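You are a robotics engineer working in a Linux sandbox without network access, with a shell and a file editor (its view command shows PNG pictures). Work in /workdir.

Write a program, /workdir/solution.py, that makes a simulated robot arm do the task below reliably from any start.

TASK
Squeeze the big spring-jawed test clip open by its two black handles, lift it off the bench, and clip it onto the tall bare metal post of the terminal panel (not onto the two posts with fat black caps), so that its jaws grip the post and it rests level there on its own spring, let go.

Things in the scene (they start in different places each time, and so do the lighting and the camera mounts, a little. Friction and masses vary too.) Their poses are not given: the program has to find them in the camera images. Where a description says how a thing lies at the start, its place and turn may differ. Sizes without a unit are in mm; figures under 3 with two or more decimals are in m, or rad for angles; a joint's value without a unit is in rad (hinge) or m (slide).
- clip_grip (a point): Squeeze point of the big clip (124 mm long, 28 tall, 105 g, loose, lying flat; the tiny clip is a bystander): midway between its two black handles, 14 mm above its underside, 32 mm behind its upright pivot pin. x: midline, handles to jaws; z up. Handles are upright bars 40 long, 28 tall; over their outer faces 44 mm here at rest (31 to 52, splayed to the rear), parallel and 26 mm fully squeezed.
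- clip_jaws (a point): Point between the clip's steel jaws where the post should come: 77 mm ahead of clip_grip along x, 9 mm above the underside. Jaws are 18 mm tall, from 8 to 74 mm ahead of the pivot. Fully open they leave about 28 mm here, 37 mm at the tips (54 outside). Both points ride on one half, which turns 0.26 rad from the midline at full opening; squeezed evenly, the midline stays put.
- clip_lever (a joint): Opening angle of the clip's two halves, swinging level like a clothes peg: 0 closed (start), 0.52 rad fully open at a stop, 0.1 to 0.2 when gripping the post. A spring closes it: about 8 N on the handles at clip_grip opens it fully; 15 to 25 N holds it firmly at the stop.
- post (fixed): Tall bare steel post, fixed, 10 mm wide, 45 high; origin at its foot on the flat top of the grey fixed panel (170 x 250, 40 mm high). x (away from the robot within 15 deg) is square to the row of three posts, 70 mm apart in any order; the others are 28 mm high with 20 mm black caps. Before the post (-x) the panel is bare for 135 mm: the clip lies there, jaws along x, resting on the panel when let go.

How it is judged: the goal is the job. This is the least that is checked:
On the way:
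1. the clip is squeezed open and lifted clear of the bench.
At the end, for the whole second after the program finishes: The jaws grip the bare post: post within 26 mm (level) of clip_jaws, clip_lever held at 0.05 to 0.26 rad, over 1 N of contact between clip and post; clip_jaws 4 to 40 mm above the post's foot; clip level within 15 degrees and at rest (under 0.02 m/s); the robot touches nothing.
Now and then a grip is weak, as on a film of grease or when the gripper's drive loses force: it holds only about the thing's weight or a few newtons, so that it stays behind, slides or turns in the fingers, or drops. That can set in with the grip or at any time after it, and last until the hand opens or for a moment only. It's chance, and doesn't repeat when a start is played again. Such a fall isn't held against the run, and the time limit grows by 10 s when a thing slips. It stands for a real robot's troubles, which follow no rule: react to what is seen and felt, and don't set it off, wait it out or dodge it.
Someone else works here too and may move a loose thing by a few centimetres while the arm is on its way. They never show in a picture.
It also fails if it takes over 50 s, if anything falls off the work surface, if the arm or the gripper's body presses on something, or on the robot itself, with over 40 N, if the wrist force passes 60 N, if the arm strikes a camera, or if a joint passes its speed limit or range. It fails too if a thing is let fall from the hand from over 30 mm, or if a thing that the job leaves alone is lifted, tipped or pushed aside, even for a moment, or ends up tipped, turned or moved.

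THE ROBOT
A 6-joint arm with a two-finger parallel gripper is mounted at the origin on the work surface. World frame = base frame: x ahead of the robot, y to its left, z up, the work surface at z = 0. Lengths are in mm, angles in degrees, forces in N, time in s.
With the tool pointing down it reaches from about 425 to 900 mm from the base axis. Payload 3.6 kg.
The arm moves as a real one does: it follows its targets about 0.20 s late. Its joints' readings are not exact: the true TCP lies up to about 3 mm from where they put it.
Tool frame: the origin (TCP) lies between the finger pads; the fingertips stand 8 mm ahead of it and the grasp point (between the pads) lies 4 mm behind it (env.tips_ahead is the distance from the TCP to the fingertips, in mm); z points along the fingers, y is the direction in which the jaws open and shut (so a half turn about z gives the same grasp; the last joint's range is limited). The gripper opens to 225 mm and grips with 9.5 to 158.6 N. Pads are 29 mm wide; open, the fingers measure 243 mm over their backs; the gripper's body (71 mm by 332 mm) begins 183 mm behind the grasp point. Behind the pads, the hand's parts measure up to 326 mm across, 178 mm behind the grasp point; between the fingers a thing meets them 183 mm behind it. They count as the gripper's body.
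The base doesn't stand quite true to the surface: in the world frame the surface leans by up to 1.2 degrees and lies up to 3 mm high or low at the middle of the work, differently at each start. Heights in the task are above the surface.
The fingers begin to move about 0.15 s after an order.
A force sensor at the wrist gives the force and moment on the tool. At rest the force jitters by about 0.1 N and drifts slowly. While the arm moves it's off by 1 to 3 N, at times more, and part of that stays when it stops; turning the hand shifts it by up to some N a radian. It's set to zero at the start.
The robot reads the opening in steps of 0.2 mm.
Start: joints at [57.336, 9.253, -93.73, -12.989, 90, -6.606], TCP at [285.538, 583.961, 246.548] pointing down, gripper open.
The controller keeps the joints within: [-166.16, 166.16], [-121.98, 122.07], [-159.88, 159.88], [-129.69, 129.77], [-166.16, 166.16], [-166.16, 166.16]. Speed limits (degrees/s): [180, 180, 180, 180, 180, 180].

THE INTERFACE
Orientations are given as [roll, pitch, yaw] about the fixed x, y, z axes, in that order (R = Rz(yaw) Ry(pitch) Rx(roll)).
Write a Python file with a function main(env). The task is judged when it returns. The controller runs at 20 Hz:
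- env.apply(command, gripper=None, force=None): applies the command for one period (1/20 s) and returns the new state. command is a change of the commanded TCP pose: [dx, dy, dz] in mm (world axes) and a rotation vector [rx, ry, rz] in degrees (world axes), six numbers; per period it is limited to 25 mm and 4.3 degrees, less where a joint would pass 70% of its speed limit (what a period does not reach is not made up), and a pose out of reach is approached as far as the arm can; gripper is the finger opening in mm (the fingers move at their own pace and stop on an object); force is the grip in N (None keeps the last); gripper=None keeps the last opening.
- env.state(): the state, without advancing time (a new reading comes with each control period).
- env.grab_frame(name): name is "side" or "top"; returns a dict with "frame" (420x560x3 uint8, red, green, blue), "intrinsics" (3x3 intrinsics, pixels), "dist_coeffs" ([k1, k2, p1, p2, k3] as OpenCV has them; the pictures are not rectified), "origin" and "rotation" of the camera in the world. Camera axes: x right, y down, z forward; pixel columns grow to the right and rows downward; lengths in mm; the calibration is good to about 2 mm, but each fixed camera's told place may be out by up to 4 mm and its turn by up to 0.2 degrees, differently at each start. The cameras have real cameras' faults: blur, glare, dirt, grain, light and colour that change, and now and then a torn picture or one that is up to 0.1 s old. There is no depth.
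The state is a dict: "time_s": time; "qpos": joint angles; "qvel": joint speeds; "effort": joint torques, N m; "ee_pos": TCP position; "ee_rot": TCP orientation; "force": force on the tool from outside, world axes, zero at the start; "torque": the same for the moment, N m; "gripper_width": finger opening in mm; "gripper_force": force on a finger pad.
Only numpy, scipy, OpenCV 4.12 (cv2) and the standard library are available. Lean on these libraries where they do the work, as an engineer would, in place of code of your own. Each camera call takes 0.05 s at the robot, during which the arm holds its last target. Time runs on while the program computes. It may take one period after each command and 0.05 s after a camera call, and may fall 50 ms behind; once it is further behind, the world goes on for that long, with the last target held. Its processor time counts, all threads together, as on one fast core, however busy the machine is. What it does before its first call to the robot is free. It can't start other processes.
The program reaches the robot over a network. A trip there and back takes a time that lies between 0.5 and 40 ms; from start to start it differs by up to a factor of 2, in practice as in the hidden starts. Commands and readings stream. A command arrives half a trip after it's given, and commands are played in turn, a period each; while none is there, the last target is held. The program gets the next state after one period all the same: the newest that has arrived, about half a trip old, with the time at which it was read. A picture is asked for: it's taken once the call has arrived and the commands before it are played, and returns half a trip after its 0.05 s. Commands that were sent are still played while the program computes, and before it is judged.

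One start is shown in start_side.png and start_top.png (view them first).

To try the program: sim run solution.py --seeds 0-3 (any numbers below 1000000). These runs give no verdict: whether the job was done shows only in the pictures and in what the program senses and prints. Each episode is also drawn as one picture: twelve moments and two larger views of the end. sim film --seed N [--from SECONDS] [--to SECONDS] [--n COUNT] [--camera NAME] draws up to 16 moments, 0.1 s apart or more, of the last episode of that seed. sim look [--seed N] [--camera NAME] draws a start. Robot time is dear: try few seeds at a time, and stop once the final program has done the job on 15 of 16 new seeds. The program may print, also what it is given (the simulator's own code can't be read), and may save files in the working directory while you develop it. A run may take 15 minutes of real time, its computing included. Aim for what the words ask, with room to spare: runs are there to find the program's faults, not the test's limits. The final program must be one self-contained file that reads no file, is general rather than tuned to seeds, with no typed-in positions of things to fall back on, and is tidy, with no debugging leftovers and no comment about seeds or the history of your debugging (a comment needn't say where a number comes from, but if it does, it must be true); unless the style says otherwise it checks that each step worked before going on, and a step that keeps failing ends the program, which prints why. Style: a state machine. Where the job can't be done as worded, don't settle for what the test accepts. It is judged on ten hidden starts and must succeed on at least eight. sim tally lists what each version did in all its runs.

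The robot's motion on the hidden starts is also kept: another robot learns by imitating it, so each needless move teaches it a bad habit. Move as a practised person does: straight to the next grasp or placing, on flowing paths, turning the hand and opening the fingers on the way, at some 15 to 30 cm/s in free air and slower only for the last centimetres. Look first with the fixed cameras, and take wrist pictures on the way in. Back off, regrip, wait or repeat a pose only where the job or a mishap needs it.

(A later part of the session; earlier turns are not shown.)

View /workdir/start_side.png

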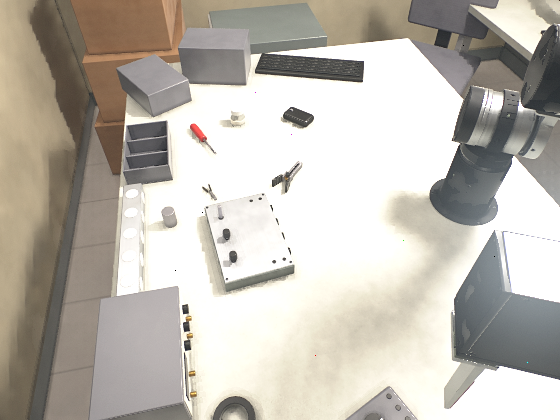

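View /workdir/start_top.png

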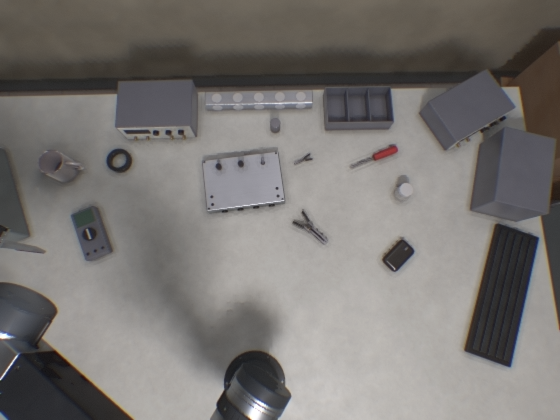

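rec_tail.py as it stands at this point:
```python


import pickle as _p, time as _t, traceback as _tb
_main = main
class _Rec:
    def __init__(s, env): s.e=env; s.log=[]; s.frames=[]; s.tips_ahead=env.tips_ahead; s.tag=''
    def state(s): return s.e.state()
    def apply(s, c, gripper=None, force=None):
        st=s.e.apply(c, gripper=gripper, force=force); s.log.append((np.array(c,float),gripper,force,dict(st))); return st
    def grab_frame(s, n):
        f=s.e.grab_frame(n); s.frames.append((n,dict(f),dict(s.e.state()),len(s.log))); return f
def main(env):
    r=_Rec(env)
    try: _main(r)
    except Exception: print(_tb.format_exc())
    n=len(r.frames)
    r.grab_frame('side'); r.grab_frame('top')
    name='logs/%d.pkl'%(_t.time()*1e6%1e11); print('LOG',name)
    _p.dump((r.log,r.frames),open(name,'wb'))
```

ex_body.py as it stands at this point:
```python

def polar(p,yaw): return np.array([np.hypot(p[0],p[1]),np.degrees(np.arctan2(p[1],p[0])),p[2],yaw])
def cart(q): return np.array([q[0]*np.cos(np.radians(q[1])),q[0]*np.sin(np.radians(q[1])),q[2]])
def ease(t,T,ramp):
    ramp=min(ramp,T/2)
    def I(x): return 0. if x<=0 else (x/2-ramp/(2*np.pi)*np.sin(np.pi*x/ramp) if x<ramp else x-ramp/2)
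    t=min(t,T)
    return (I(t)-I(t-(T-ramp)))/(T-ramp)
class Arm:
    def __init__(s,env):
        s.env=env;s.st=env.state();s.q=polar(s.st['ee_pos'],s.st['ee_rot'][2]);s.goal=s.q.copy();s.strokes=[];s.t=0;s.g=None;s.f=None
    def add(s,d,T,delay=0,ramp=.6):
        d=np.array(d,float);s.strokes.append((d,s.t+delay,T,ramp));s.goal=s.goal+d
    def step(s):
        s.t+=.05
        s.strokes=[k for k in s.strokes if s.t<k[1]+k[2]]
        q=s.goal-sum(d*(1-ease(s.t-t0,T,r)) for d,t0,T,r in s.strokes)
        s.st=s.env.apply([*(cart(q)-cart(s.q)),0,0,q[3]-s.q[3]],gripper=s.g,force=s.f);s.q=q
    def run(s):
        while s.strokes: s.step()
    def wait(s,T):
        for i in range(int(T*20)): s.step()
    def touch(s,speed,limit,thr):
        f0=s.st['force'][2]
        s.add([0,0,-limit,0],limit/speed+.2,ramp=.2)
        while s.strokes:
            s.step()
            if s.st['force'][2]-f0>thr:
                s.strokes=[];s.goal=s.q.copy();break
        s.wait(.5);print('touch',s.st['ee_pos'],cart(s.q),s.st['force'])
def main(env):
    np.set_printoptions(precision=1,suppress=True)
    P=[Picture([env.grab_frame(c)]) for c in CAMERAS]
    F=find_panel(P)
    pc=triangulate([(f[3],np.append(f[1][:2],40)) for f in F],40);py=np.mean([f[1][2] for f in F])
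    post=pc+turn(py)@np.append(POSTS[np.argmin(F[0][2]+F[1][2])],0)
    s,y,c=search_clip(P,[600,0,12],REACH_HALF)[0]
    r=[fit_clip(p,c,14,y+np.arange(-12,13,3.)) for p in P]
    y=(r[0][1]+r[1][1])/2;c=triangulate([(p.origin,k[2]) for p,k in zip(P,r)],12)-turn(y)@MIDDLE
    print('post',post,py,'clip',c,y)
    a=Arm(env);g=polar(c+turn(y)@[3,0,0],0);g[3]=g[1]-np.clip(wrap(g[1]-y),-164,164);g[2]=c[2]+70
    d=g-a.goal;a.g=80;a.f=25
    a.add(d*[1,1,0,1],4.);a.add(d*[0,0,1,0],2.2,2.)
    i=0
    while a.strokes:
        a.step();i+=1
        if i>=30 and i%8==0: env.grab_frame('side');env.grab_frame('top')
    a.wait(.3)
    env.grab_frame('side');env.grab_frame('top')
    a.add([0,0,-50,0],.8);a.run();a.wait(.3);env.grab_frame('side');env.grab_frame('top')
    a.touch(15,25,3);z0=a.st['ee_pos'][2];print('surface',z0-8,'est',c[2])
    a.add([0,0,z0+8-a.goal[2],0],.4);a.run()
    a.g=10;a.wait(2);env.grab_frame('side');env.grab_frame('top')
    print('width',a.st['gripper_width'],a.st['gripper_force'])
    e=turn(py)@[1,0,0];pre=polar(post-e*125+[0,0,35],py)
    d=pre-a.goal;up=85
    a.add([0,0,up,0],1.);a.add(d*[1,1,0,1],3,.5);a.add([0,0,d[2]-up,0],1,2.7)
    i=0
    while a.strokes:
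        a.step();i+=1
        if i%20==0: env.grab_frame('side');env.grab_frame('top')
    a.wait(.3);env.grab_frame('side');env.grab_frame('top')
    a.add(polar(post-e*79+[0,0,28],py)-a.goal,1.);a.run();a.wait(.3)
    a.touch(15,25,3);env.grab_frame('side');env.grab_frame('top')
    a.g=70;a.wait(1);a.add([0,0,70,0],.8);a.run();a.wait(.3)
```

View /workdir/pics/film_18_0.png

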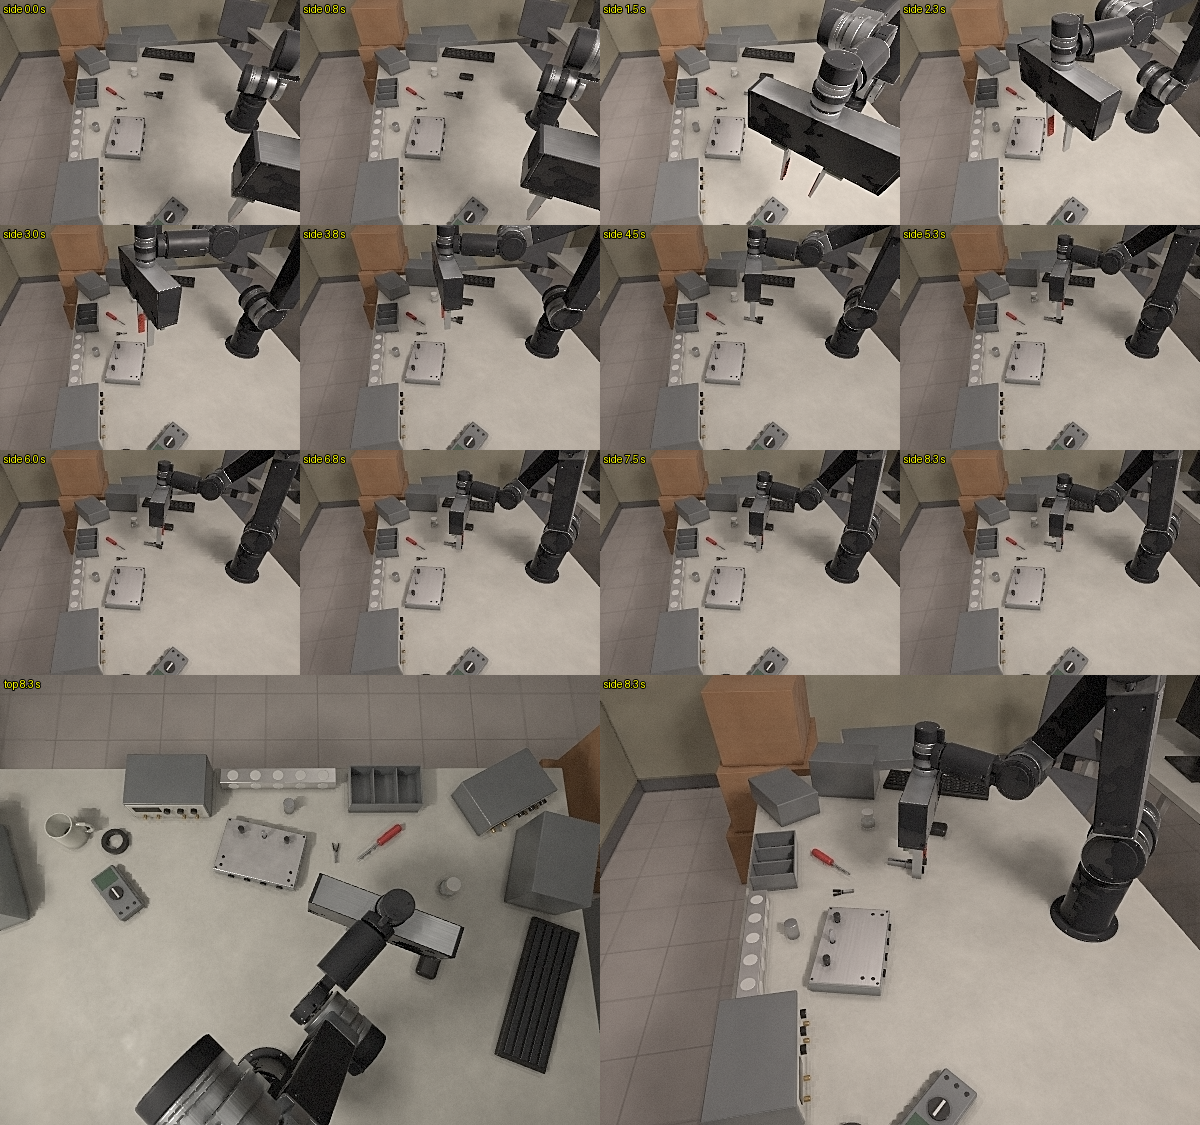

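```bash
cd /workdir; python3 - <<'E'
s=open('rec_tail.py').read()
a=s.index("def main(env):")
s=s[:a]+'''def main(env):
    r=_Rec(env); r.name='logs/%d.pkl'%(_t.time()*1e6%1e11); print('LOG',r.name)
    try:
        _main(r); r.grab_frame('side'); r.grab_frame('top')
    except Exception: print(_tb.format_exc())
    finally: _p.dump((r.log,r.frames),open(r.name,'wb'))
'''
s=s.replace("dict(st))); return st","dict(st)))\n        if np.linalg.norm(st['force'])>30: _p.dump((s.log,s.frames),open(s.name,'wb'))\n        return st")
open('rec_tail.py','w').write(s)
s=open('ex_body.py').read()
s=s.replace("s.goal=s.q.copy();break","s.goal=s.q.copy();s.goal[2]=s.st['ee_pos'][2]+1.0;break").replace("touch(15,25,3)","touch(6,25,2)")
open('ex_body.py','w').write(s)
E
cat percep.py ex_body.py rec_tail.py > ex.py; sim run ex.py --seeds 0-1
```

```text
seed 0: ran (24.1 s, 0.16 s of it while the program computed)
  peaks (forces smoothed over 0.04 s; joint_speed as a share of its limit): {'wrist_N': 48.97, 'joint_speed': 0.2}
  printed:
    LOG logs/20353471562.pkl
    post [703.4  10.5  41.5] -14.013966241058492 clip [ 413.4 -281.8    0.1] -22.23710543382672
    touch [ 416.5 -282.8   10.2] [ 416.2 -282.9   11.2] [-19.5  12.6  42.5]
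    surface 2.199316061565563 est 0.07729318275282182
    width 25.944 24.496466517448425
    touch [627.5  29.8  61.7] [626.8  29.6  62.8] [ 2.5 -0.8  9.8]
seed 1: ran (25.49 s, 0.15 s of it while the program computed)
  peaks (forces smoothed over 0.04 s; joint_speed as a share of its limit): {'wrist_N': 56.53, 'joint_speed': 0.23}
  printed:
    LOG logs/20353513361.pkl
    post [538.  185.6  41.3] 12.832914593351939 clip [ 437.2 -153.6    1.3] -95.51145562372766
    touch [ 437.2 -156.4   10.9] [ 436.9 -156.6   11.9] [-11.6   7.6  39.1]
    surface 2.868556718602857 est 1.3485230717633954
    width 26.128 24.530489444732666
    touch [461.9 168.5  58. ] [461.  168.1  59.2] [ 0.8  0.1 10.1]
seed 0 drawn, picture: /workdir/pics/film_20_0.png
seed 1 drawn, picture: /workdir/pics/film_20_1.png
2 run
```

View /workdir/pics/film_20_0.png

```bash
cd /workdir; cat > show.py <<'E'
import pickle,sys,numpy as np
np.set_printoptions(precision=2,suppress=True,linewidth=220,floatmode='fixed')
L,F=pickle.load(open(sys.argv[1],'rb'));a,b=float(sys.argv[2]),float(sys.argv[3]);k=int(sys.argv[4]) if len(sys.argv)>4 else 1
p=F[0][2]['ee_pos'].copy()
for i,(c,g,f,s) in enumerate(L):
    p=p+c[:3]
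    if a<=s['time_s']<=b and i%k==0: print('%.2f'%s['time_s'],p,s['ee_pos'],'%.1f'%s['ee_rot'][2],'F',s['force'],'T',s['torque']*100,g and round(g,1),'%.1f %.1f'%(s['gripper_width'],s['gripper_force']))
E
python3 show.py logs/20353471562.pkl 0 6 4; echo; python3 show.py logs/20353471562.pkl 6 12.2;echo;  python3 show.py logs/20353471562.pkl 12.2 19 3
```

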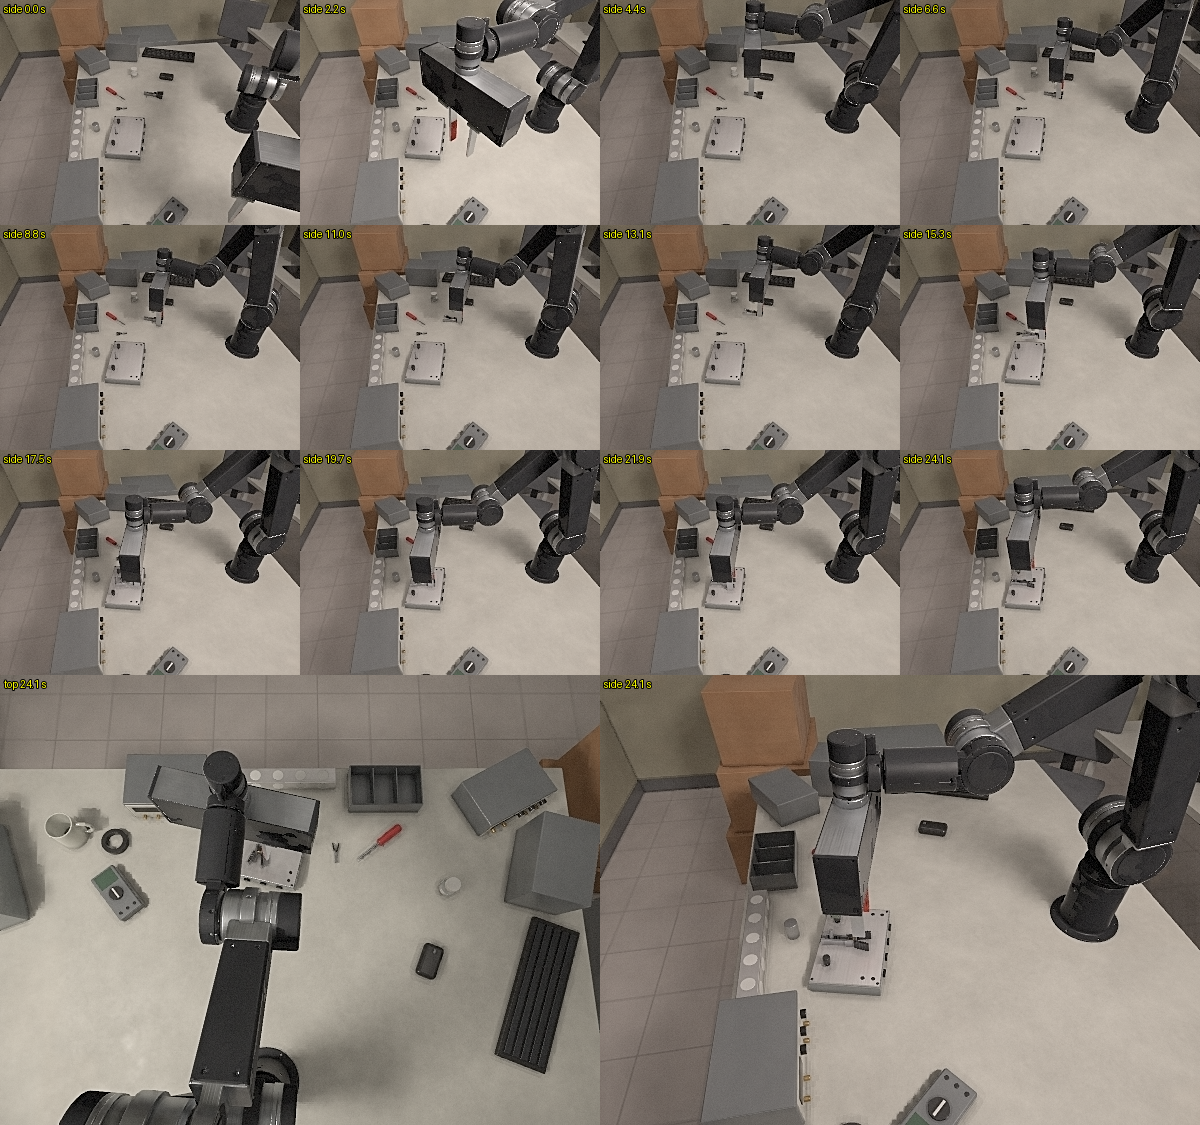

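```text
0.34 [285.45 583.66 246.03] [285.38 583.71 246.03] 63.9 F [-0.08  0.06  0.38] T [ 0.71 -0.06  0.18] 80 224.8 0.0
0.54 [294.33 577.66 246.03] [285.38 583.71 246.03] 63.9 F [-1.92  0.91  0.12] T [12.32 24.38  1.11] 80 218.4 0.0
0.74 [327.29 553.42 246.03] [296.88 577.91 246.71] 62.8 F [-2.67  2.31  1.32] T [35.93 16.49  0.57] 80 192.5 0.0
0.94 [374.45 512.42 246.03] [329.30 552.63 246.53] 59.7 F [-1.86  0.42 -0.49] T [16.67 14.27 -0.53] 80 165.4 0.0
1.14 [418.34 465.73 246.03] [374.39 513.41 246.64] 55.0 F [0.24 1.39 0.50] T [ 8.17 -0.71 -0.90] 80 138.6 0.0
1.34 [456.70 415.49 246.03] [418.03 467.17 246.68] 50.0 F [-0.27  1.18 -1.20] T [ 6.47 -3.63 -0.97] 80 111.5 0.0
1.54 [489.25 362.30 246.03] [456.50 417.00 246.71] 44.9 F [0.16 1.35 0.22] T [ 3.29 -5.63  0.18] 80 84.8 0.0
1.74 [515.81 306.84 246.03] [489.19 363.84 246.75] 39.8 F [0.86 0.57 0.47] T [ 2.58 -6.62 -0.44] 80 80.0 0.0
2.08 [536.25 249.75 246.03] [528.11 276.87 246.80] 31.9 F [ 1.64 -4.02  0.33] T [-47.00 -19.67  -1.73] 80 80.0 0.0
2.28 [550.52 191.70 246.03] [537.75 246.01 246.62] 29.3 F [0.70 2.67 0.62] T [23.97  2.55  0.65] 80 80.0 0.0
2.62 [558.63 133.35 246.00] [555.95 160.88 246.72] 21.9 F [ 1.31 -4.33  0.34] T [-47.93  -9.87  -1.69] 80 80.0 0.0
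2.83 [560.67  75.32 242.43] [559.24 129.58 246.41] 19.2 F [0.34 2.31 0.68] T [22.62 -2.86  0.28] 80 80.0 0.0
3.17 [556.78  18.26 228.71] [559.54  45.08 236.21] 11.8 F [-0.23 -4.04 -1.20] T [-47.24   1.20  -1.40] 80 80.0 0.0
3.37 [547.20 -37.26 207.54] [556.85  14.58 227.77] 9.1 F [0.88 0.53 1.13] T [20.58 -7.43 -0.06] 80 80.0 0.0
3.70 [532.18 -90.68 185.55] [540.25 -64.60 196.57] 1.8 F [-0.56 -4.45 -1.16] T [-46.43  12.32  -2.25] 80 80.0 0.0
3.90 [ 512.05 -141.46  163.55] [531.62 -94.08 185.31] -1.0 F [ 1.66  0.52 -0.26] T [ 16.92 -10.79  -0.01] 80 80.0 0.0
4.24 [ 487.18 -189.13  141.56] [ 500.49 -167.36  156.38] -8.5 F [-0.99 -3.94 -0.30] T [-38.12  22.87  -2.32] 80 80.0 0.0
4.44 [ 458.05 -233.22  119.56] [ 486.39 -192.63  143.19] -11.2 F [1.67 0.56 0.73] T [ 14.99 -12.40  -0.04] 80 80.0 0.0
4.78 [ 430.62 -267.20   97.60] [ 443.62 -252.77  110.14] -18.3 F [-1.72 -3.37 -1.42] T [-28.70  24.13  -2.10] 80 80.0 0.0
4.98 [ 417.49 -281.52   79.17] [ 430.96 -267.95   97.90] -20.2 F [ 1.24 -1.08  1.04] T [-5.96  1.43 -0.50] 80 80.0 0.0
5.33 [ 416.16 -282.91   70.90] [ 417.03 -281.94   74.86] -22.1 F [ 0.33 -0.84 -0.97] T [-4.16  2.61 -1.37] 80 80.0 0.0
5.53 [ 416.16 -282.91   70.07] [ 416.54 -282.62   71.86] -22.2 F [ 0.53 -0.95  0.23] T [-2.04 -0.61 -1.16] 80 80.0 0.0
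5.72 [ 416.16 -282.91   70.07] [ 416.41 -282.66   70.81] -22.2 F [ 0.63 -0.79  0.35] T [-1.83 -0.89 -0.75] 80 80.0 0.0

6.02 [ 416.16 -282.91   69.99] [ 416.35 -282.68   70.63] -22.2 F [ 0.49 -0.51  0.28] T [-0.96 -0.40 -0.39] 80 80.0 0.0
6.07 [ 416.16 -282.91   69.45] [ 416.34 -282.68   70.61] -22.2 F [ 0.64 -0.67  0.45] T [-1.99 -1.43 -0.97] 80 80.0 0.0
6.12 [ 416.16 -282.91   68.05] [ 416.34 -282.68   70.58] -22.2 F [ 0.55 -0.65  0.34] T [-1.31 -0.67 -0.53] 80 80.0 0.0
6.17 [ 416.16 -282.91   65.53] [ 416.36 -282.70   70.44] -22.2 F [ 0.33 -0.66  0.83] T [-2.01 -0.92 -1.11] 80 80.0 0.0
6.22 [ 416.16 -282.91   61.80] [ 416.41 -282.74   69.99] -22.2 F [ 0.46 -1.08  1.13] T [-2.10 -0.57 -1.60] 80 80.0 0.0
6.27 [ 416.16 -282.91   56.95] [ 416.46 -282.79   68.97] -22.2 F [ 0.23 -1.06  1.25] T [-1.91 -0.56 -0.20] 80 80.0 0.0
6.32 [ 416.16 -282.91   51.24] [ 416.51 -282.84   67.14] -22.2 F [ 0.16 -1.01  1.81] T [-1.06 -0.95 -0.67] 80 80.0 0.0
6.37 [ 416.16 -282.91   45.07] [ 416.55 -282.88   64.36] -22.2 F [ 0.30 -1.00  1.51] T [-1.67 -1.35 -1.11] 80 80.0 0.0
6.42 [ 416.16 -282.91   38.90] [ 416.56 -282.88   60.58] -22.2 F [-0.16 -0.46  0.93] T [-1.85 -0.25 -0.39] 80 80.0 0.0
6.47 [ 416.16 -282.91   33.20] [ 416.55 -282.87   55.96] -22.2 F [-0.02 -1.02  1.15] T [-0.79 -0.07 -0.41] 80 80.0 0.0
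6.52 [ 416.16 -282.91   28.35] [ 416.52 -282.84   50.72] -22.2 F [-0.33 -1.35  0.28] T [-1.52 -0.72 -0.51] 80 80.0 0.0
6.57 [ 416.16 -282.91   24.62] [ 416.46 -282.79   45.19] -22.2 F [-0.17 -1.47 -0.02] T [-1.40 -1.54 -0.57] 80 80.0 0.0
6.62 [ 416.16 -282.91   22.10] [ 416.38 -282.71   39.72] -22.2 F [ 0.43 -0.44 -0.24] T [-1.45 -0.94 -0.83] 80 80.0 0.0
6.67 [ 416.16 -282.91   20.70] [ 416.27 -282.62   34.66] -22.2 F [ 1.30 -0.90 -0.70] T [-1.14 -1.28 -0.90] 80 80.0 0.0
6.72 [ 416.16 -282.91   20.15] [ 416.16 -282.51   30.30] -22.2 F [ 0.89 -1.09 -0.33] T [-1.31 -0.60 -1.41] 80 80.0 0.0
6.77 [ 416.16 -282.91   20.07] [ 416.07 -282.43   26.85] -22.2 F [ 0.44 -0.89 -1.15] T [-1.95  0.06 -1.51] 80 80.0 0.0
6.82 [ 416.16 -282.91   20.07] [ 416.05 -282.41   24.38] -22.2 F [ 0.63 -0.76 -1.00] T [-1.47  0.35 -0.59] 80 80.0 0.0
6.87 [ 416.16 -282.91   20.07] [ 416.09 -282.45   22.79] -22.2 F [ 0.52 -0.57 -0.20] T [-0.80  0.11 -0.77] 80 80.0 0.0
6.92 [ 416.16 -282.91   20.07] [ 416.17 -282.53   21.87] -22.2 F [ 0.17 -0.64  0.05] T [-1.55 -0.63 -1.08] 80 80.0 0.0
6.97 [ 416.16 -282.91   20.07] [ 416.26 -282.60   21.36] -22.2 F [ 0.35 -0.74  0.09] T [-1.41 -0.53 -1.52] 80 80.0 0.0
7.02 [ 416.16 -282.91   20.07] [ 416.32 -282.66   21.08] -22.2 F [ 0.42 -0.65  0.19] T [-1.97 -0.99 -0.73] 80 80.0 0.0
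7.07 [ 416.16 -282.91   20.07] [ 416.37 -282.71   20.94] -22.2 F [ 0.47 -0.70  0.33] T [-2.02 -1.12 -1.27] 80 80.0 0.0
7.12 [ 416.16 -282.91   20.07] [ 416.40 -282.73   20.86] -22.2 F [ 0.49 -0.65  0.32] T [-1.57 -0.50 -0.54] 80 80.0 0.0
7.31 [ 416.16 -282.91   20.06] [ 416.38 -282.72   20.71] -22.2 F [ 0.65 -0.63  0.22] T [-1.80 -0.94 -0.83] 80 80.0 0.0
7.36 [ 416.16 -282.91   19.96] [ 416.38 -282.71   20.69] -22.2 F [ 0.59 -0.70  0.26] T [-1.29 -0.84 -0.87] 80 80.0 0.0
7.41 [ 416.16 -282.91   19.76] [ 416.37 -282.70   20.66] -22.2 F [ 0.35 -0.70  0.39] T [-0.73 -0.49 -0.72] 80 80.0 0.0
7.46 [ 416.16 -282.91   19.47] [ 416.36 -282.70   20.62] -22.2 F [ 0.41 -0.57  0.46] T [-1.55 -0.33 -0.98] 80 80.0 0.0
7.51 [ 416.16 -282.91   19.17] [ 416.36 -282.70   20.53] -22.2 F [ 0.45 -0.49  0.26] T [-1.56 -1.09 -0.60] 80 80.0 0.0
7.56 [ 416.16 -282.91   18.87] [ 416.36 -282.69   20.39] -22.2 F [ 0.70 -0.67  0.36] T [-1.65 -0.79 -0.62] 80 80.0 0.0
7.61 [ 416.16 -282.91   18.57] [ 416.35 -282.69   20.18] -22.2 F [ 0.64 -0.62  0.26] T [-1.80 -1.24 -0.70] 80 80.0 0.0
7.66 [ 416.16 -282.91   18.27] [ 416.34 -282.68   19.94] -22.2 F [ 0.58 -0.52  0.28] T [-1.23 -0.35 -0.76] 80 80.0 0.0
7.71 [ 416.16 -282.91   17.97] [ 416.33 -282.67   19.66] -22.2 F [ 0.48 -0.47  0.33] T [-1.74 -1.13 -1.19] 80 80.0 0.0
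7.76 [ 416.16 -282.91   17.67] [ 416.33 -282.67   19.38] -22.2 F [ 0.63 -0.44  0.29] T [-1.17 -1.50 -1.21] 80 80.0 0.0
7.81 [ 416.16 -282.91   17.37] [ 416.32 -282.66   19.08] -22.2 F [ 0.74 -0.56  0.14] T [-1.11 -0.89 -0.85] 80 80.0 0.0
7.86 [ 416.16 -282.91   17.07] [ 416.32 -282.66   18.78] -22.2 F [ 0.70 -0.67  0.45] T [-0.64 -1.36 -0.64] 80 80.0 0.0
7.91 [ 416.16 -282.91   16.77] [ 416.32 -282.66   18.48] -22.2 F [ 0.57 -0.46  0.41] T [-1.27 -0.89 -0.82] 80 80.0 0.0
7.96 [ 416.16 -282.91   16.47] [ 416.32 -282.66   18.18] -22.2 F [ 0.57 -0.66  0.31] T [-1.74 -1.00 -1.09] 80 80.0 0.0
8.01 [ 416.16 -282.91   16.17] [ 416.32 -282.66   17.89] -22.2 F [ 0.50 -0.76  0.41] T [-1.61 -0.72 -0.87] 80 80.0 0.0
8.06 [ 416.16 -282.91   15.87] [ 416.32 -282.66   17.59] -22.2 F [ 0.70 -0.57  0.17] T [-1.60 -1.29 -0.52] 80 80.0 0.0
8.11 [ 416.16 -282.91   15.57] [ 416.32 -282.66   17.29] -22.2 F [ 0.75 -0.67  0.35] T [-1.36 -1.38 -1.34] 80 80.0 0.0
8.16 [ 416.16 -282.91   15.27] [ 416.32 -282.66   16.99] -22.2 F [ 0.51 -0.70  0.37] T [-1.53 -1.37 -0.91] 80 80.0 0.0
8.21 [ 416.16 -282.91   14.97] [ 416.32 -282.66   16.69] -22.2 F [ 0.40 -0.51  0.55] T [-1.82 -0.52 -1.09] 80 80.0 0.0
8.26 [ 416.16 -282.91   14.67] [ 416.32 -282.66   16.39] -22.2 F [ 0.86 -0.73  0.46] T [-1.84 -0.56 -1.04] 80 80.0 0.0
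8.31 [ 416.16 -282.91   14.37] [ 416.32 -282.66   16.09] -22.2 F [ 0.44 -0.80  0.47] T [-1.12 -0.25 -0.61] 80 80.0 0.0
8.36 [ 416.16 -282.91   14.07] [ 416.32 -282.66   15.79] -22.2 F [ 0.48 -1.06  0.44] T [-1.59 -0.99 -1.19] 80 80.0 0.0
8.41 [ 416.16 -282.91   13.77] [ 416.32 -282.66   15.50] -22.2 F [ 0.42 -0.81  0.46] T [-1.56 -0.63 -0.35] 80 80.0 0.0
8.46 [ 416.16 -282.91   13.47] [ 416.32 -282.66   15.20] -22.2 F [ 0.48 -0.60  0.47] T [-1.50 -0.98 -0.82] 80 80.0 0.0
8.51 [ 416.16 -282.91   13.17] [ 416.32 -282.66   14.90] -22.2 F [ 0.52 -0.41  0.27] T [-1.22 -0.32 -0.80] 80 80.0 0.0
8.56 [ 416.16 -282.91   12.87] [ 416.32 -282.67   14.60] -22.2 F [ 0.66 -0.67  0.45] T [-1.77 -0.93 -0.45] 80 80.0 0.0
8.61 [ 416.16 -282.91   12.57] [ 416.32 -282.67   14.30] -22.2 F [ 0.49 -0.89  0.22] T [-2.11 -1.01 -0.53] 80 80.0 0.0
8.66 [ 416.16 -282.91   12.27] [ 416.32 -282.66   14.00] -22.2 F [ 0.50 -0.96  0.07] T [-1.23 -0.40 -1.07] 80 80.0 0.0
8.71 [ 416.16 -282.91   11.97] [ 416.32 -282.66   13.69] -22.2 F [ 0.58 -0.94  0.52] T [-1.74 -1.01 -1.05] 80 80.0 0.0
8.76 [ 416.16 -282.91   11.67] [ 416.32 -282.66   13.40] -22.2 F [ 0.83 -0.48  0.40] T [-1.63 -0.97 -1.19] 80 80.0 0.0
8.81 [ 416.16 -282.91   11.37] [ 416.32 -282.66   13.09] -22.2 F [ 0.63 -0.75  0.29] T [-1.50 -1.34 -0.91] 80 80.0 0.0
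8.86 [ 416.16 -282.91   11.07] [ 416.32 -282.66   12.79] -22.2 F [ 0.49 -0.72  0.03] T [-1.35 -0.88 -0.60] 80 80.0 0.0
8.91 [ 416.16 -282.91   10.77] [ 416.32 -282.66   12.50] -22.2 F [ 0.50 -0.85  0.41] T [-1.09 -0.66 -1.08] 80 80.0 0.0
8.96 [ 416.16 -282.91   10.47] [ 416.32 -282.66   12.20] -22.2 F [ 0.60 -0.85  0.40] T [-1.78 -0.90 -0.15] 80 80.0 0.0
9.01 [ 416.16 -282.91   10.17] [ 416.32 -282.66   11.90] -22.2 F [ 0.52 -0.70  0.48] T [-1.72 -0.74 -0.81] 80 80.0 0.0
9.06 [ 416.16 -282.91    9.87] [ 416.32 -282.66   11.60] -22.2 F [ 0.29 -0.76  0.33] T [-1.24  0.26 -1.07] 80 80.0 0.0
9.11 [ 416.16 -282.91    9.57] [ 416.32 -282.66   11.30] -22.2 F [ 0.30 -0.88  0.35] T [-1.88 -0.58 -0.57] 80 80.0 0.0
9.16 [ 416.16 -282.91    9.27] [ 416.32 -282.66   11.00] -22.2 F [ 0.62 -0.66  0.39] T [-1.45 -0.28 -0.32] 80 80.0 0.0
9.21 [ 416.16 -282.91    8.97] [ 416.32 -282.66   10.70] -22.2 F [ 0.28 -1.01  0.21] T [-2.12 -0.95 -1.10] 80 80.0 0.0
9.26 [ 416.16 -282.91    8.67] [ 416.32 -282.66   10.40] -22.2 F [ 0.42 -0.77  0.43] T [-0.91 -0.25 -1.06] 80 80.0 0.0
9.31 [ 416.16 -282.91    8.37] [ 416.39 -282.72   10.25] -22.2 F [-10.68   6.01  23.72] T [355.45 361.55  57.55] 80 80.0 11.7
9.36 [ 416.16 -282.91   11.25] [ 416.48 -282.78   10.21] -22.1 F [-16.64  11.03  36.31] T [570.18 558.70  88.64] 80 80.0 17.9
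9.41 [ 416.16 -282.91   11.25] [ 416.52 -282.81   10.20] -22.1 F [-19.84  13.19  42.59] T [666.84 655.43 102.92] 80 80.0 20.8
9.46 [ 416.16 -282.91   11.25] [ 416.51 -282.81   10.20] -22.1 F [-19.44  12.75  42.38] T [661.48 649.67 101.33] 80 80.0 20.9
9.51 [ 416.16 -282.91   11.25] [ 416.52 -282.81   10.20] -22.1 F [-19.41  12.74  42.32] T [661.05 649.79 101.69] 80 80.0 20.9
9.56 [ 416.16 -282.91   11.25] [ 416.51 -282.82   10.20] -22.1 F [-19.35  12.88  42.49] T [660.94 650.67 102.07] 80 80.0 20.9
9.61 [ 416.16 -282.91   11.25] [ 416.52 -282.81   10.20] -22.1 F [-19.39  12.65  42.37] T [660.69 650.72 102.78] 80 80.0 20.9
9.66 [ 416.16 -282.91   11.25] [ 416.52 -282.81   10.20] -22.1 F [-19.46  12.55  42.36] T [660.74 651.46 102.13] 80 80.0 20.9
9.71 [ 416.16 -282.91   11.25] [ 416.51 -282.81   10.20] -22.1 F [-19.40  12.78  42.30] T [661.42 650.52 101.77] 80 80.0 20.9
9.76 [ 416.16 -282.91   11.25] [ 416.51 -282.81   10.20] -22.1 F [-19.51  12.57  42.45] T [660.15 650.60 102.17] 80 80.0 20.9
9.81 [ 416.16 -282.91   11.25] [ 416.52 -282.81   10.20] -22.1 F [-19.54  12.59  42.45] T [660.70 650.51 102.24] 80 80.0 20.9
9.86 [ 416.16 -282.91   11.33] [ 416.51 -282.81   10.19] -22.1 F [-18.45  11.45  43.39] T [622.69 602.44  95.21] 80 80.0 21.5
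9.91 [ 416.16 -282.91   11.88] [ 416.50 -282.80   10.19] -22.1 F [-17.41  10.68  44.17] T [601.17 571.27  89.29] 80 80.0 21.8
9.96 [ 416.16 -282.91   13.07] [ 416.50 -282.80   10.19] -22.1 F [-17.25  10.75  44.27] T [601.40 570.79  89.94] 80 80.0 21.9
10.01 [ 416.16 -282.91   14.72] [ 416.47 -282.77   10.22] -22.1 F [-11.56   6.79  35.99] T [420.15 371.98  56.91] 80 80.0 17.7
10.06 [ 416.16 -282.91   16.37] [ 416.30 -282.61   10.32] -22.1 F [ 5.98 -4.02  6.58] T [ -95.63 -172.57  -23.65] 80 80.0 2.8
10.11 [ 416.16 -282.91   17.56] [ 415.59 -281.99   10.30] -22.1 F [ 3.18 -3.12  3.63] T [-63.95 -89.42 -13.38] 80 80.0 1.6
10.16 [ 416.16 -282.91   18.11] [ 414.51 -280.99   10.30] -22.1 F [ 1.06 -0.71 -0.04] T [-11.29 -12.86  -2.02] 80 80.0 0.1
10.21 [ 416.16 -282.91   18.20] [ 413.29 -279.86   10.55] -22.1 F [-0.01 -0.25 -0.48] T [-0.77  0.12 -0.71] 80 80.0 0.0
10.26 [ 416.16 -282.91   18.20] [ 412.78 -279.39   11.46] -22.1 F [-0.50  0.06 -0.86] T [ 4.35  4.76 -1.18] 10 80.0 0.0
10.31 [ 416.16 -282.91   18.20] [ 413.25 -279.82   13.02] -22.1 F [ 0.34 -0.91  0.22] T [-1.41 -0.94 -0.85] 10 80.0 0.0
10.36 [ 416.16 -282.91   18.20] [ 413.96 -280.48   14.53] -22.1 F [ 0.62 -1.15  0.63] T [-4.38 -2.89 -0.87] 10 80.0 0.0
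10.41 [ 416.16 -282.91   18.20] [ 414.57 -281.05   15.71] -22.1 F [ 0.43 -0.33  0.76] T [-2.64 -5.44 -1.43] 10 78.4 0.0
10.46 [ 416.16 -282.91   18.20] [ 415.03 -281.47   16.57] -22.1 F [ 0.89 -0.45  0.41] T [-1.93 -4.28 -1.93] 10 73.6 0.0
10.51 [ 416.16 -282.91   18.20] [ 415.36 -281.78   17.18] -22.1 F [ 0.85 -0.54  0.54] T [-1.11 -3.93 -1.76] 10 67.5 0.0
10.56 [ 416.16 -282.91   18.20] [ 415.62 -282.01   17.62] -22.1 F [ 0.69 -0.40  0.52] T [-0.30 -2.65 -0.91] 10 60.9 0.0
10.61 [ 416.16 -282.91   18.20] [ 415.81 -282.19   17.94] -22.1 F [ 0.73 -0.68  0.26] T [-0.73 -3.10 -1.44] 10 54.3 0.0
10.66 [ 416.16 -282.91   18.20] [ 415.93 -282.30   18.16] -22.1 F [ 1.07 -0.79 -0.34] T [-4.16 -5.65 -1.94] 10 47.7 3.3
10.71 [ 416.16 -282.91   18.20] [ 415.99 -282.36   18.27] -22.1 F [ 0.67 -0.63 -0.54] T [-2.52 -4.32 -1.20] 10 40.8 4.0
10.76 [ 416.16 -282.91   18.20] [ 416.05 -282.41   18.37] -22.1 F [ 0.65 -0.63 -0.42] T [ 0.92 -4.90 -1.00] 10 34.2 4.8
10.81 [ 416.16 -282.91   18.20] [ 416.12 -282.47   18.46] -22.1 F [ 1.18  0.14 -0.32] T [ 12.47 -12.13  -1.69] 10 27.6 7.7
10.86 [ 416.16 -282.91   18.20] [ 416.15 -282.52   18.52] -22.1 F [-0.25 -1.63 -0.48] T [-11.21  12.88  -0.76] 10 25.9 24.5
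10.91 [ 416.16 -282.91   18.20] [ 416.19 -282.53   18.55] -22.1 F [ 0.99 -0.35 -0.58] T [ 4.81 -1.15 -1.36] 10 25.9 24.5
10.96 [ 416.16 -282.91   18.20] [ 416.20 -282.55   18.58] -22.1 F [ 0.60 -0.67 -0.84] T [ 0.64  2.96 -0.29] 10 25.9 24.5
11.01 [ 416.16 -282.91   18.20] [ 416.23 -282.58   18.61] -22.2 F [ 0.56 -0.61 -0.75] T [ 1.08  2.11 -0.40] 10 25.9 24.5
11.06 [ 416.16 -282.91   18.20] [ 416.25 -282.59   18.63] -22.2 F [ 0.65 -0.78 -0.79] T [ 1.50  2.24 -0.47] 10 25.9 24.5
11.11 [ 416.16 -282.91   18.20] [ 416.26 -282.61   18.65] -22.2 F [ 0.39 -0.60 -0.85] T [ 1.07  2.59 -0.87] 10 25.9 24.5
11.16 [ 416.16 -282.91   18.20] [ 416.28 -282.62   18.66] -22.2 F [ 0.31 -0.59 -0.75] T [ 1.27  2.91 -1.02] 10 25.9 24.5
11.21 [ 416.16 -282.91   18.20] [ 416.28 -282.63   18.67] -22.2 F [ 0.48 -0.53 -0.93] T [ 1.97  2.98 -0.17] 10 25.9 24.5
11.26 [ 416.16 -282.91   18.20] [ 416.29 -282.64   18.68] -22.2 F [ 0.41 -0.78 -0.82] T [ 1.20  2.90 -0.52] 10 25.9 24.5
11.31 [ 416.16 -282.91   18.20] [ 416.30 -282.64   18.68] -22.2 F [ 0.43 -0.64 -1.01] T [ 0.55  3.41 -0.12] 10 25.9 24.5
11.36 [ 416.16 -282.91   18.20] [ 416.30 -282.65   18.69] -22.2 F [ 0.39 -0.58 -0.91] T [ 0.71  2.61 -0.69] 10 25.9 24.5
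11.41 [ 416.16 -282.91   18.20] [ 416.30 -282.65   18.69] -22.2 F [ 0.56 -0.78 -0.89] T [ 1.10  3.46 -0.67] 10 25.9 24.5
11.46 [ 416.16 -282.91   18.20] [ 416.31 -282.65   18.70] -22.2 F [ 0.70 -0.71 -0.82] T [ 0.29  3.00 -0.82] 10 25.9 24.5
11.51 [ 416.16 -282.91   18.20] [ 416.31 -282.66   18.70] -22.2 F [ 0.53 -0.62 -0.96] T [ 1.05  2.87 -0.80] 10 25.9 24.5
11.56 [ 416.16 -282.91   18.20] [ 416.31 -282.65   18.70] -22.2 F [ 0.45 -0.73 -0.78] T [0.86 3.01 0.16] 10 25.9 24.5
11.61 [ 416.16 -282.91   18.20] [ 416.32 -282.66   18.70] -22.2 F [ 0.39 -0.68 -0.92] T [ 1.14  3.42 -0.23] 10 25.9 24.5
11.66 [ 416.16 -282.91   18.20] [ 416.32 -282.66   18.70] -22.2 F [ 0.48 -0.68 -0.77] T [ 1.04  3.27 -0.97] 10 25.9 24.5
11.71 [ 416.16 -282.91   18.20] [ 416.32 -282.66   18.70] -22.2 F [ 0.41 -0.58 -0.76] T [1.41 3.21 0.51] 10 25.9 24.5
11.76 [ 416.16 -282.91   18.20] [ 416.32 -282.66   18.70] -22.2 F [ 0.44 -0.54 -0.86] T [ 0.62  3.48 -0.88] 10 25.9 24.5
11.81 [ 416.16 -282.91   18.20] [ 416.32 -282.66   18.71] -22.2 F [ 0.49 -0.62 -0.94] T [ 1.50  2.70 -0.62] 10 25.9 24.5
11.86 [ 416.16 -282.91   18.20] [ 416.32 -282.66   18.70] -22.2 F [ 0.54 -0.42 -0.71] T [ 1.14  2.60 -0.53] 10 25.9 24.5
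11.91 [ 416.16 -282.91   18.20] [ 416.32 -282.66   18.71] -22.2 F [ 0.39 -0.70 -0.76] T [ 0.95  3.22 -0.94] 10 25.9 24.5
11.96 [ 416.16 -282.91   18.20] [ 416.32 -282.66   18.71] -22.2 F [ 0.56 -0.63 -0.95] T [ 0.60  3.14 -0.68] 10 25.9 24.5
12.01 [ 416.16 -282.91   18.20] [ 416.32 -282.66   18.71] -22.2 F [ 0.56 -0.78 -1.05] T [ 0.68  3.20 -0.44] 10 25.9 24.5
12.06 [ 416.16 -282.91   18.20] [ 416.32 -282.66   18.71] -22.2 F [ 0.65 -0.56 -0.84] T [ 0.83  3.15 -0.39] 10 25.9 24.5
12.11 [ 416.16 -282.91   18.20] [ 416.32 -282.66   18.71] -22.2 F [ 0.58 -0.69 -0.90] T [ 1.29  3.16 -0.98] 10 25.9 24.5
12.16 [ 416.16 -282.91   18.20] [ 416.32 -282.66   18.71] -22.2 F [ 0.45 -0.43 -0.92] T [ 0.64  3.39 -0.14] 10 25.9 24.5

12.40 [ 416.16 -282.91   18.26] [ 416.32 -282.66   18.70] -22.2 F [ 0.46 -0.57 -0.81] T [ 1.47  2.74 -0.86] 10 25.9 24.5
12.55 [ 416.16 -282.91   22.33] [ 416.23 -282.58   18.74] -22.2 F [ 0.63 -0.53 -0.87] T [ 0.80  0.74 -0.61] 10 25.9 24.5
12.70 [ 416.16 -282.91   37.00] [ 416.18 -282.54   21.89] -22.2 F [ 0.50 -1.06 -2.14] T [ 0.70  3.26 -0.17] 10 25.9 24.5
12.85 [ 416.16 -282.91   60.70] [ 416.25 -282.60   33.22] -22.2 F [ 0.02 -0.66 -2.17] T [ 0.24  3.31 -0.44] 10 25.9 24.5
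13.00 [ 416.96 -282.19   84.39] [ 416.54 -282.87   53.35] -22.2 F [ 0.70 -1.38 -1.28] T [ 1.68  2.98 -0.75] 10 25.9 24.5
13.15 [ 421.92 -277.58   99.06] [ 416.98 -283.27   76.30] -22.3 F [ 1.12 -1.03 -0.18] T [ 1.10  3.96 -0.61] 10 25.9 24.5
13.30 [ 432.63 -267.20  103.13] [ 419.83 -281.23   93.69] -22.4 F [ 0.29 -1.69 -0.02] T [-10.66  15.18  -0.97] 10 25.9 24.5
13.59 [ 447.02 -252.21  103.20] [ 434.98 -265.20  103.46] -21.7 F [ 0.09 -1.41 -1.55] T [-7.83 11.69 -1.49] 10 25.9 24.5
13.74 [ 461.62 -235.64  103.20] [ 444.44 -256.40  106.29] -21.4 F [-0.64 -1.38  0.50] T [-10.45  10.67  -0.89] 10 25.9 24.5
13.89 [ 475.60 -218.30  103.20] [ 457.69 -241.35  105.92] -20.9 F [ 0.27 -1.26 -1.18] T [-0.74  6.29 -0.93] 10 25.9 24.5
14.04 [ 488.94 -200.19  103.20] [ 471.32 -224.16  104.72] -20.3 F [ 0.43 -0.27 -0.89] T [-0.15  2.98 -0.81] 10 25.9 24.5
14.19 [ 501.58 -181.35  103.20] [ 484.69 -206.24  104.08] -19.8 F [ 0.41 -0.78 -1.05] T [-1.25  1.78 -1.16] 10 25.9 24.5
14.34 [ 513.49 -161.80  103.20] [ 497.51 -187.65  103.82] -19.3 F [ 0.59 -0.68 -0.67] T [-0.52  1.79 -0.66] 10 25.9 24.5
14.49 [ 524.64 -141.57  103.20] [ 509.64 -168.35  103.74] -18.8 F [ 0.65 -0.36 -0.61] T [-0.77  1.59 -0.61] 10 25.9 24.5
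14.78 [ 534.98 -120.69  103.20] [ 524.70 -141.46  103.69] -18.1 F [-0.29 -2.12 -0.31] T [-19.53  13.40  -0.99] 10 25.9 24.5
14.93 [544.49 -99.19 103.20] [ 532.34 -126.42  103.72] -17.8 F [ 0.26 -1.64 -1.12] T [-8.11  5.78 -1.16] 10 25.9 24.5
15.08 [553.12 -77.10 103.20] [ 541.58 -106.23  103.73] -17.3 F [ 0.04 -0.05 -0.78] T [-1.72  2.53 -0.88] 10 25.9 24.5
15.23 [560.86 -54.47 103.20] [550.43 -84.47 103.72] -16.8 F [ 1.06 -0.51 -1.41] T [-0.88  1.75 -0.53] 10 25.9 24.5
15.38 [567.65 -31.33 103.17] [558.47 -62.04 103.72] -16.2 F [ 0.82 -1.37 -0.66] T [-0.05  1.81 -0.30] 10 25.9 24.5
15.53 [573.49  -7.71 101.90] [565.59 -39.09 103.67] -15.7 F [ 0.28 -1.03 -0.94] T [-0.07  1.92 -0.10] 10 25.9 24.5
15.82 [578.12  15.13  97.29] [573.18   2.00  99.07] -14.8 F [ 1.06  1.73 -1.42] T [29.46 -2.69 -0.44] 10 25.9 24.5
15.97 [580.89  31.85  89.86] [576.48  12.07  97.70] -14.6 F [ 0.59 -1.17 -0.19] T [-11.73   0.46  -1.15] 10 25.9 24.5
16.12 [582.00  39.55  82.42] [580.37  26.39  92.85] -14.3 F [ 0.87  0.11 -1.34] T [11.15  4.53 -0.22] 10 25.9 24.5
16.27 [582.16  40.77  77.81] [585.28  36.17  88.43] -14.1 F [ 2.39  0.05 -0.07] T [ 14.61 -16.44  -1.09] 10 25.9 24.5
16.43 [582.16  40.77  76.54] [584.92  39.89  82.36] -14.0 F [ 0.07 -0.66 -1.35] T [ 5.82  5.74 -0.31] 10 25.9 24.5
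16.57 [582.16  40.77  76.52] [583.48  40.73  78.69] -14.0 F [ 0.40 -0.50 -1.29] T [ 1.90  4.71 -0.76] 10 25.9 24.5
16.73 [582.16  40.77  76.52] [582.90  40.90  77.64] -14.0 F [ 0.60 -0.28 -1.10] T [ 1.09  2.97 -0.19] 10 25.9 24.5
17.01 [582.45  40.71  76.47] [582.47  41.00  77.17] -14.0 F [ 0.70 -0.67 -0.87] T [ 0.65  2.88 -0.31] 10 25.9 24.5
17.16 [586.22  39.84  75.88] [582.31  41.01  76.74] -14.0 F [ 0.44 -0.43 -0.10] T [ 1.57  2.21 -0.95] 10 25.9 24.5
17.31 [595.86  37.57  74.37] [581.48  41.06  73.38] -14.0 F [-2.34 -0.51 -2.67] T [ 1.61 36.48 -1.17] 10 25.9 24.5
17.46 [608.93  34.34  72.32] [591.04  40.50  73.53] -14.0 F [-0.11 -0.36 -1.32] T [ 1.47 10.36 -0.37] 10 25.9 24.5
17.61 [620.17  31.42  70.56] [605.47  37.58  73.84] -14.1 F [ 1.13  0.34 -0.50] T [ 1.96 -2.53 -0.70] 10 25.9 24.5
17.76 [625.85  29.89  69.66] [616.53  33.75  71.85] -14.1 F [ 0.67 -0.75 -1.27] T [-1.22 -3.80 -0.39] 10 25.9 24.5
17.91 [626.79  29.63  69.52] [623.72  31.15  70.64] -14.1 F [ 1.27 -0.43 -1.22] T [-2.21 -6.57 -0.38] 10 25.9 24.5
18.06 [626.79  29.63  69.52] [626.35  30.16  70.21] -14.0 F [ 0.83 -0.66 -0.96] T [-0.25 -0.25 -1.26] 10 25.9 24.5
18.21 [626.79  29.63  69.52] [626.90  29.94  70.13] -14.0 F [ 0.35 -0.51 -0.95] T [ 0.98  2.80 -0.60] 10 25.9 24.5
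18.36 [626.79  29.63  69.20] [626.98  29.90  70.10] -14.0 F [ 0.54 -0.48 -0.70] T [ 1.03  3.41 -0.62] 10 25.9 24.5
18.51 [626.79  29.63  68.32] [626.88  29.90  69.79] -14.0 F [ 0.47 -0.44 -0.68] T [ 1.11  2.77 -0.09] 10 25.9 24.5
18.66 [626.79  29.63  67.42] [626.61  29.92  68.99] -14.0 F [ 0.69 -0.50 -1.13] T [ 1.54  1.80 -0.74] 10 25.9 24.5
18.81 [626.79  29.63  66.52] [626.29  29.94  68.02] -14.0 F [ 0.15 -0.23 -1.24] T [ 1.57 11.09 -0.64] 10 25.9 24.5
18.96 [626.79  29.63  65.62] [627.94  29.82  68.28] -14.0 F [ 0.66 -0.54 -0.72] T [ 0.67  2.56 -0.77] 10 25.9 24.5
```

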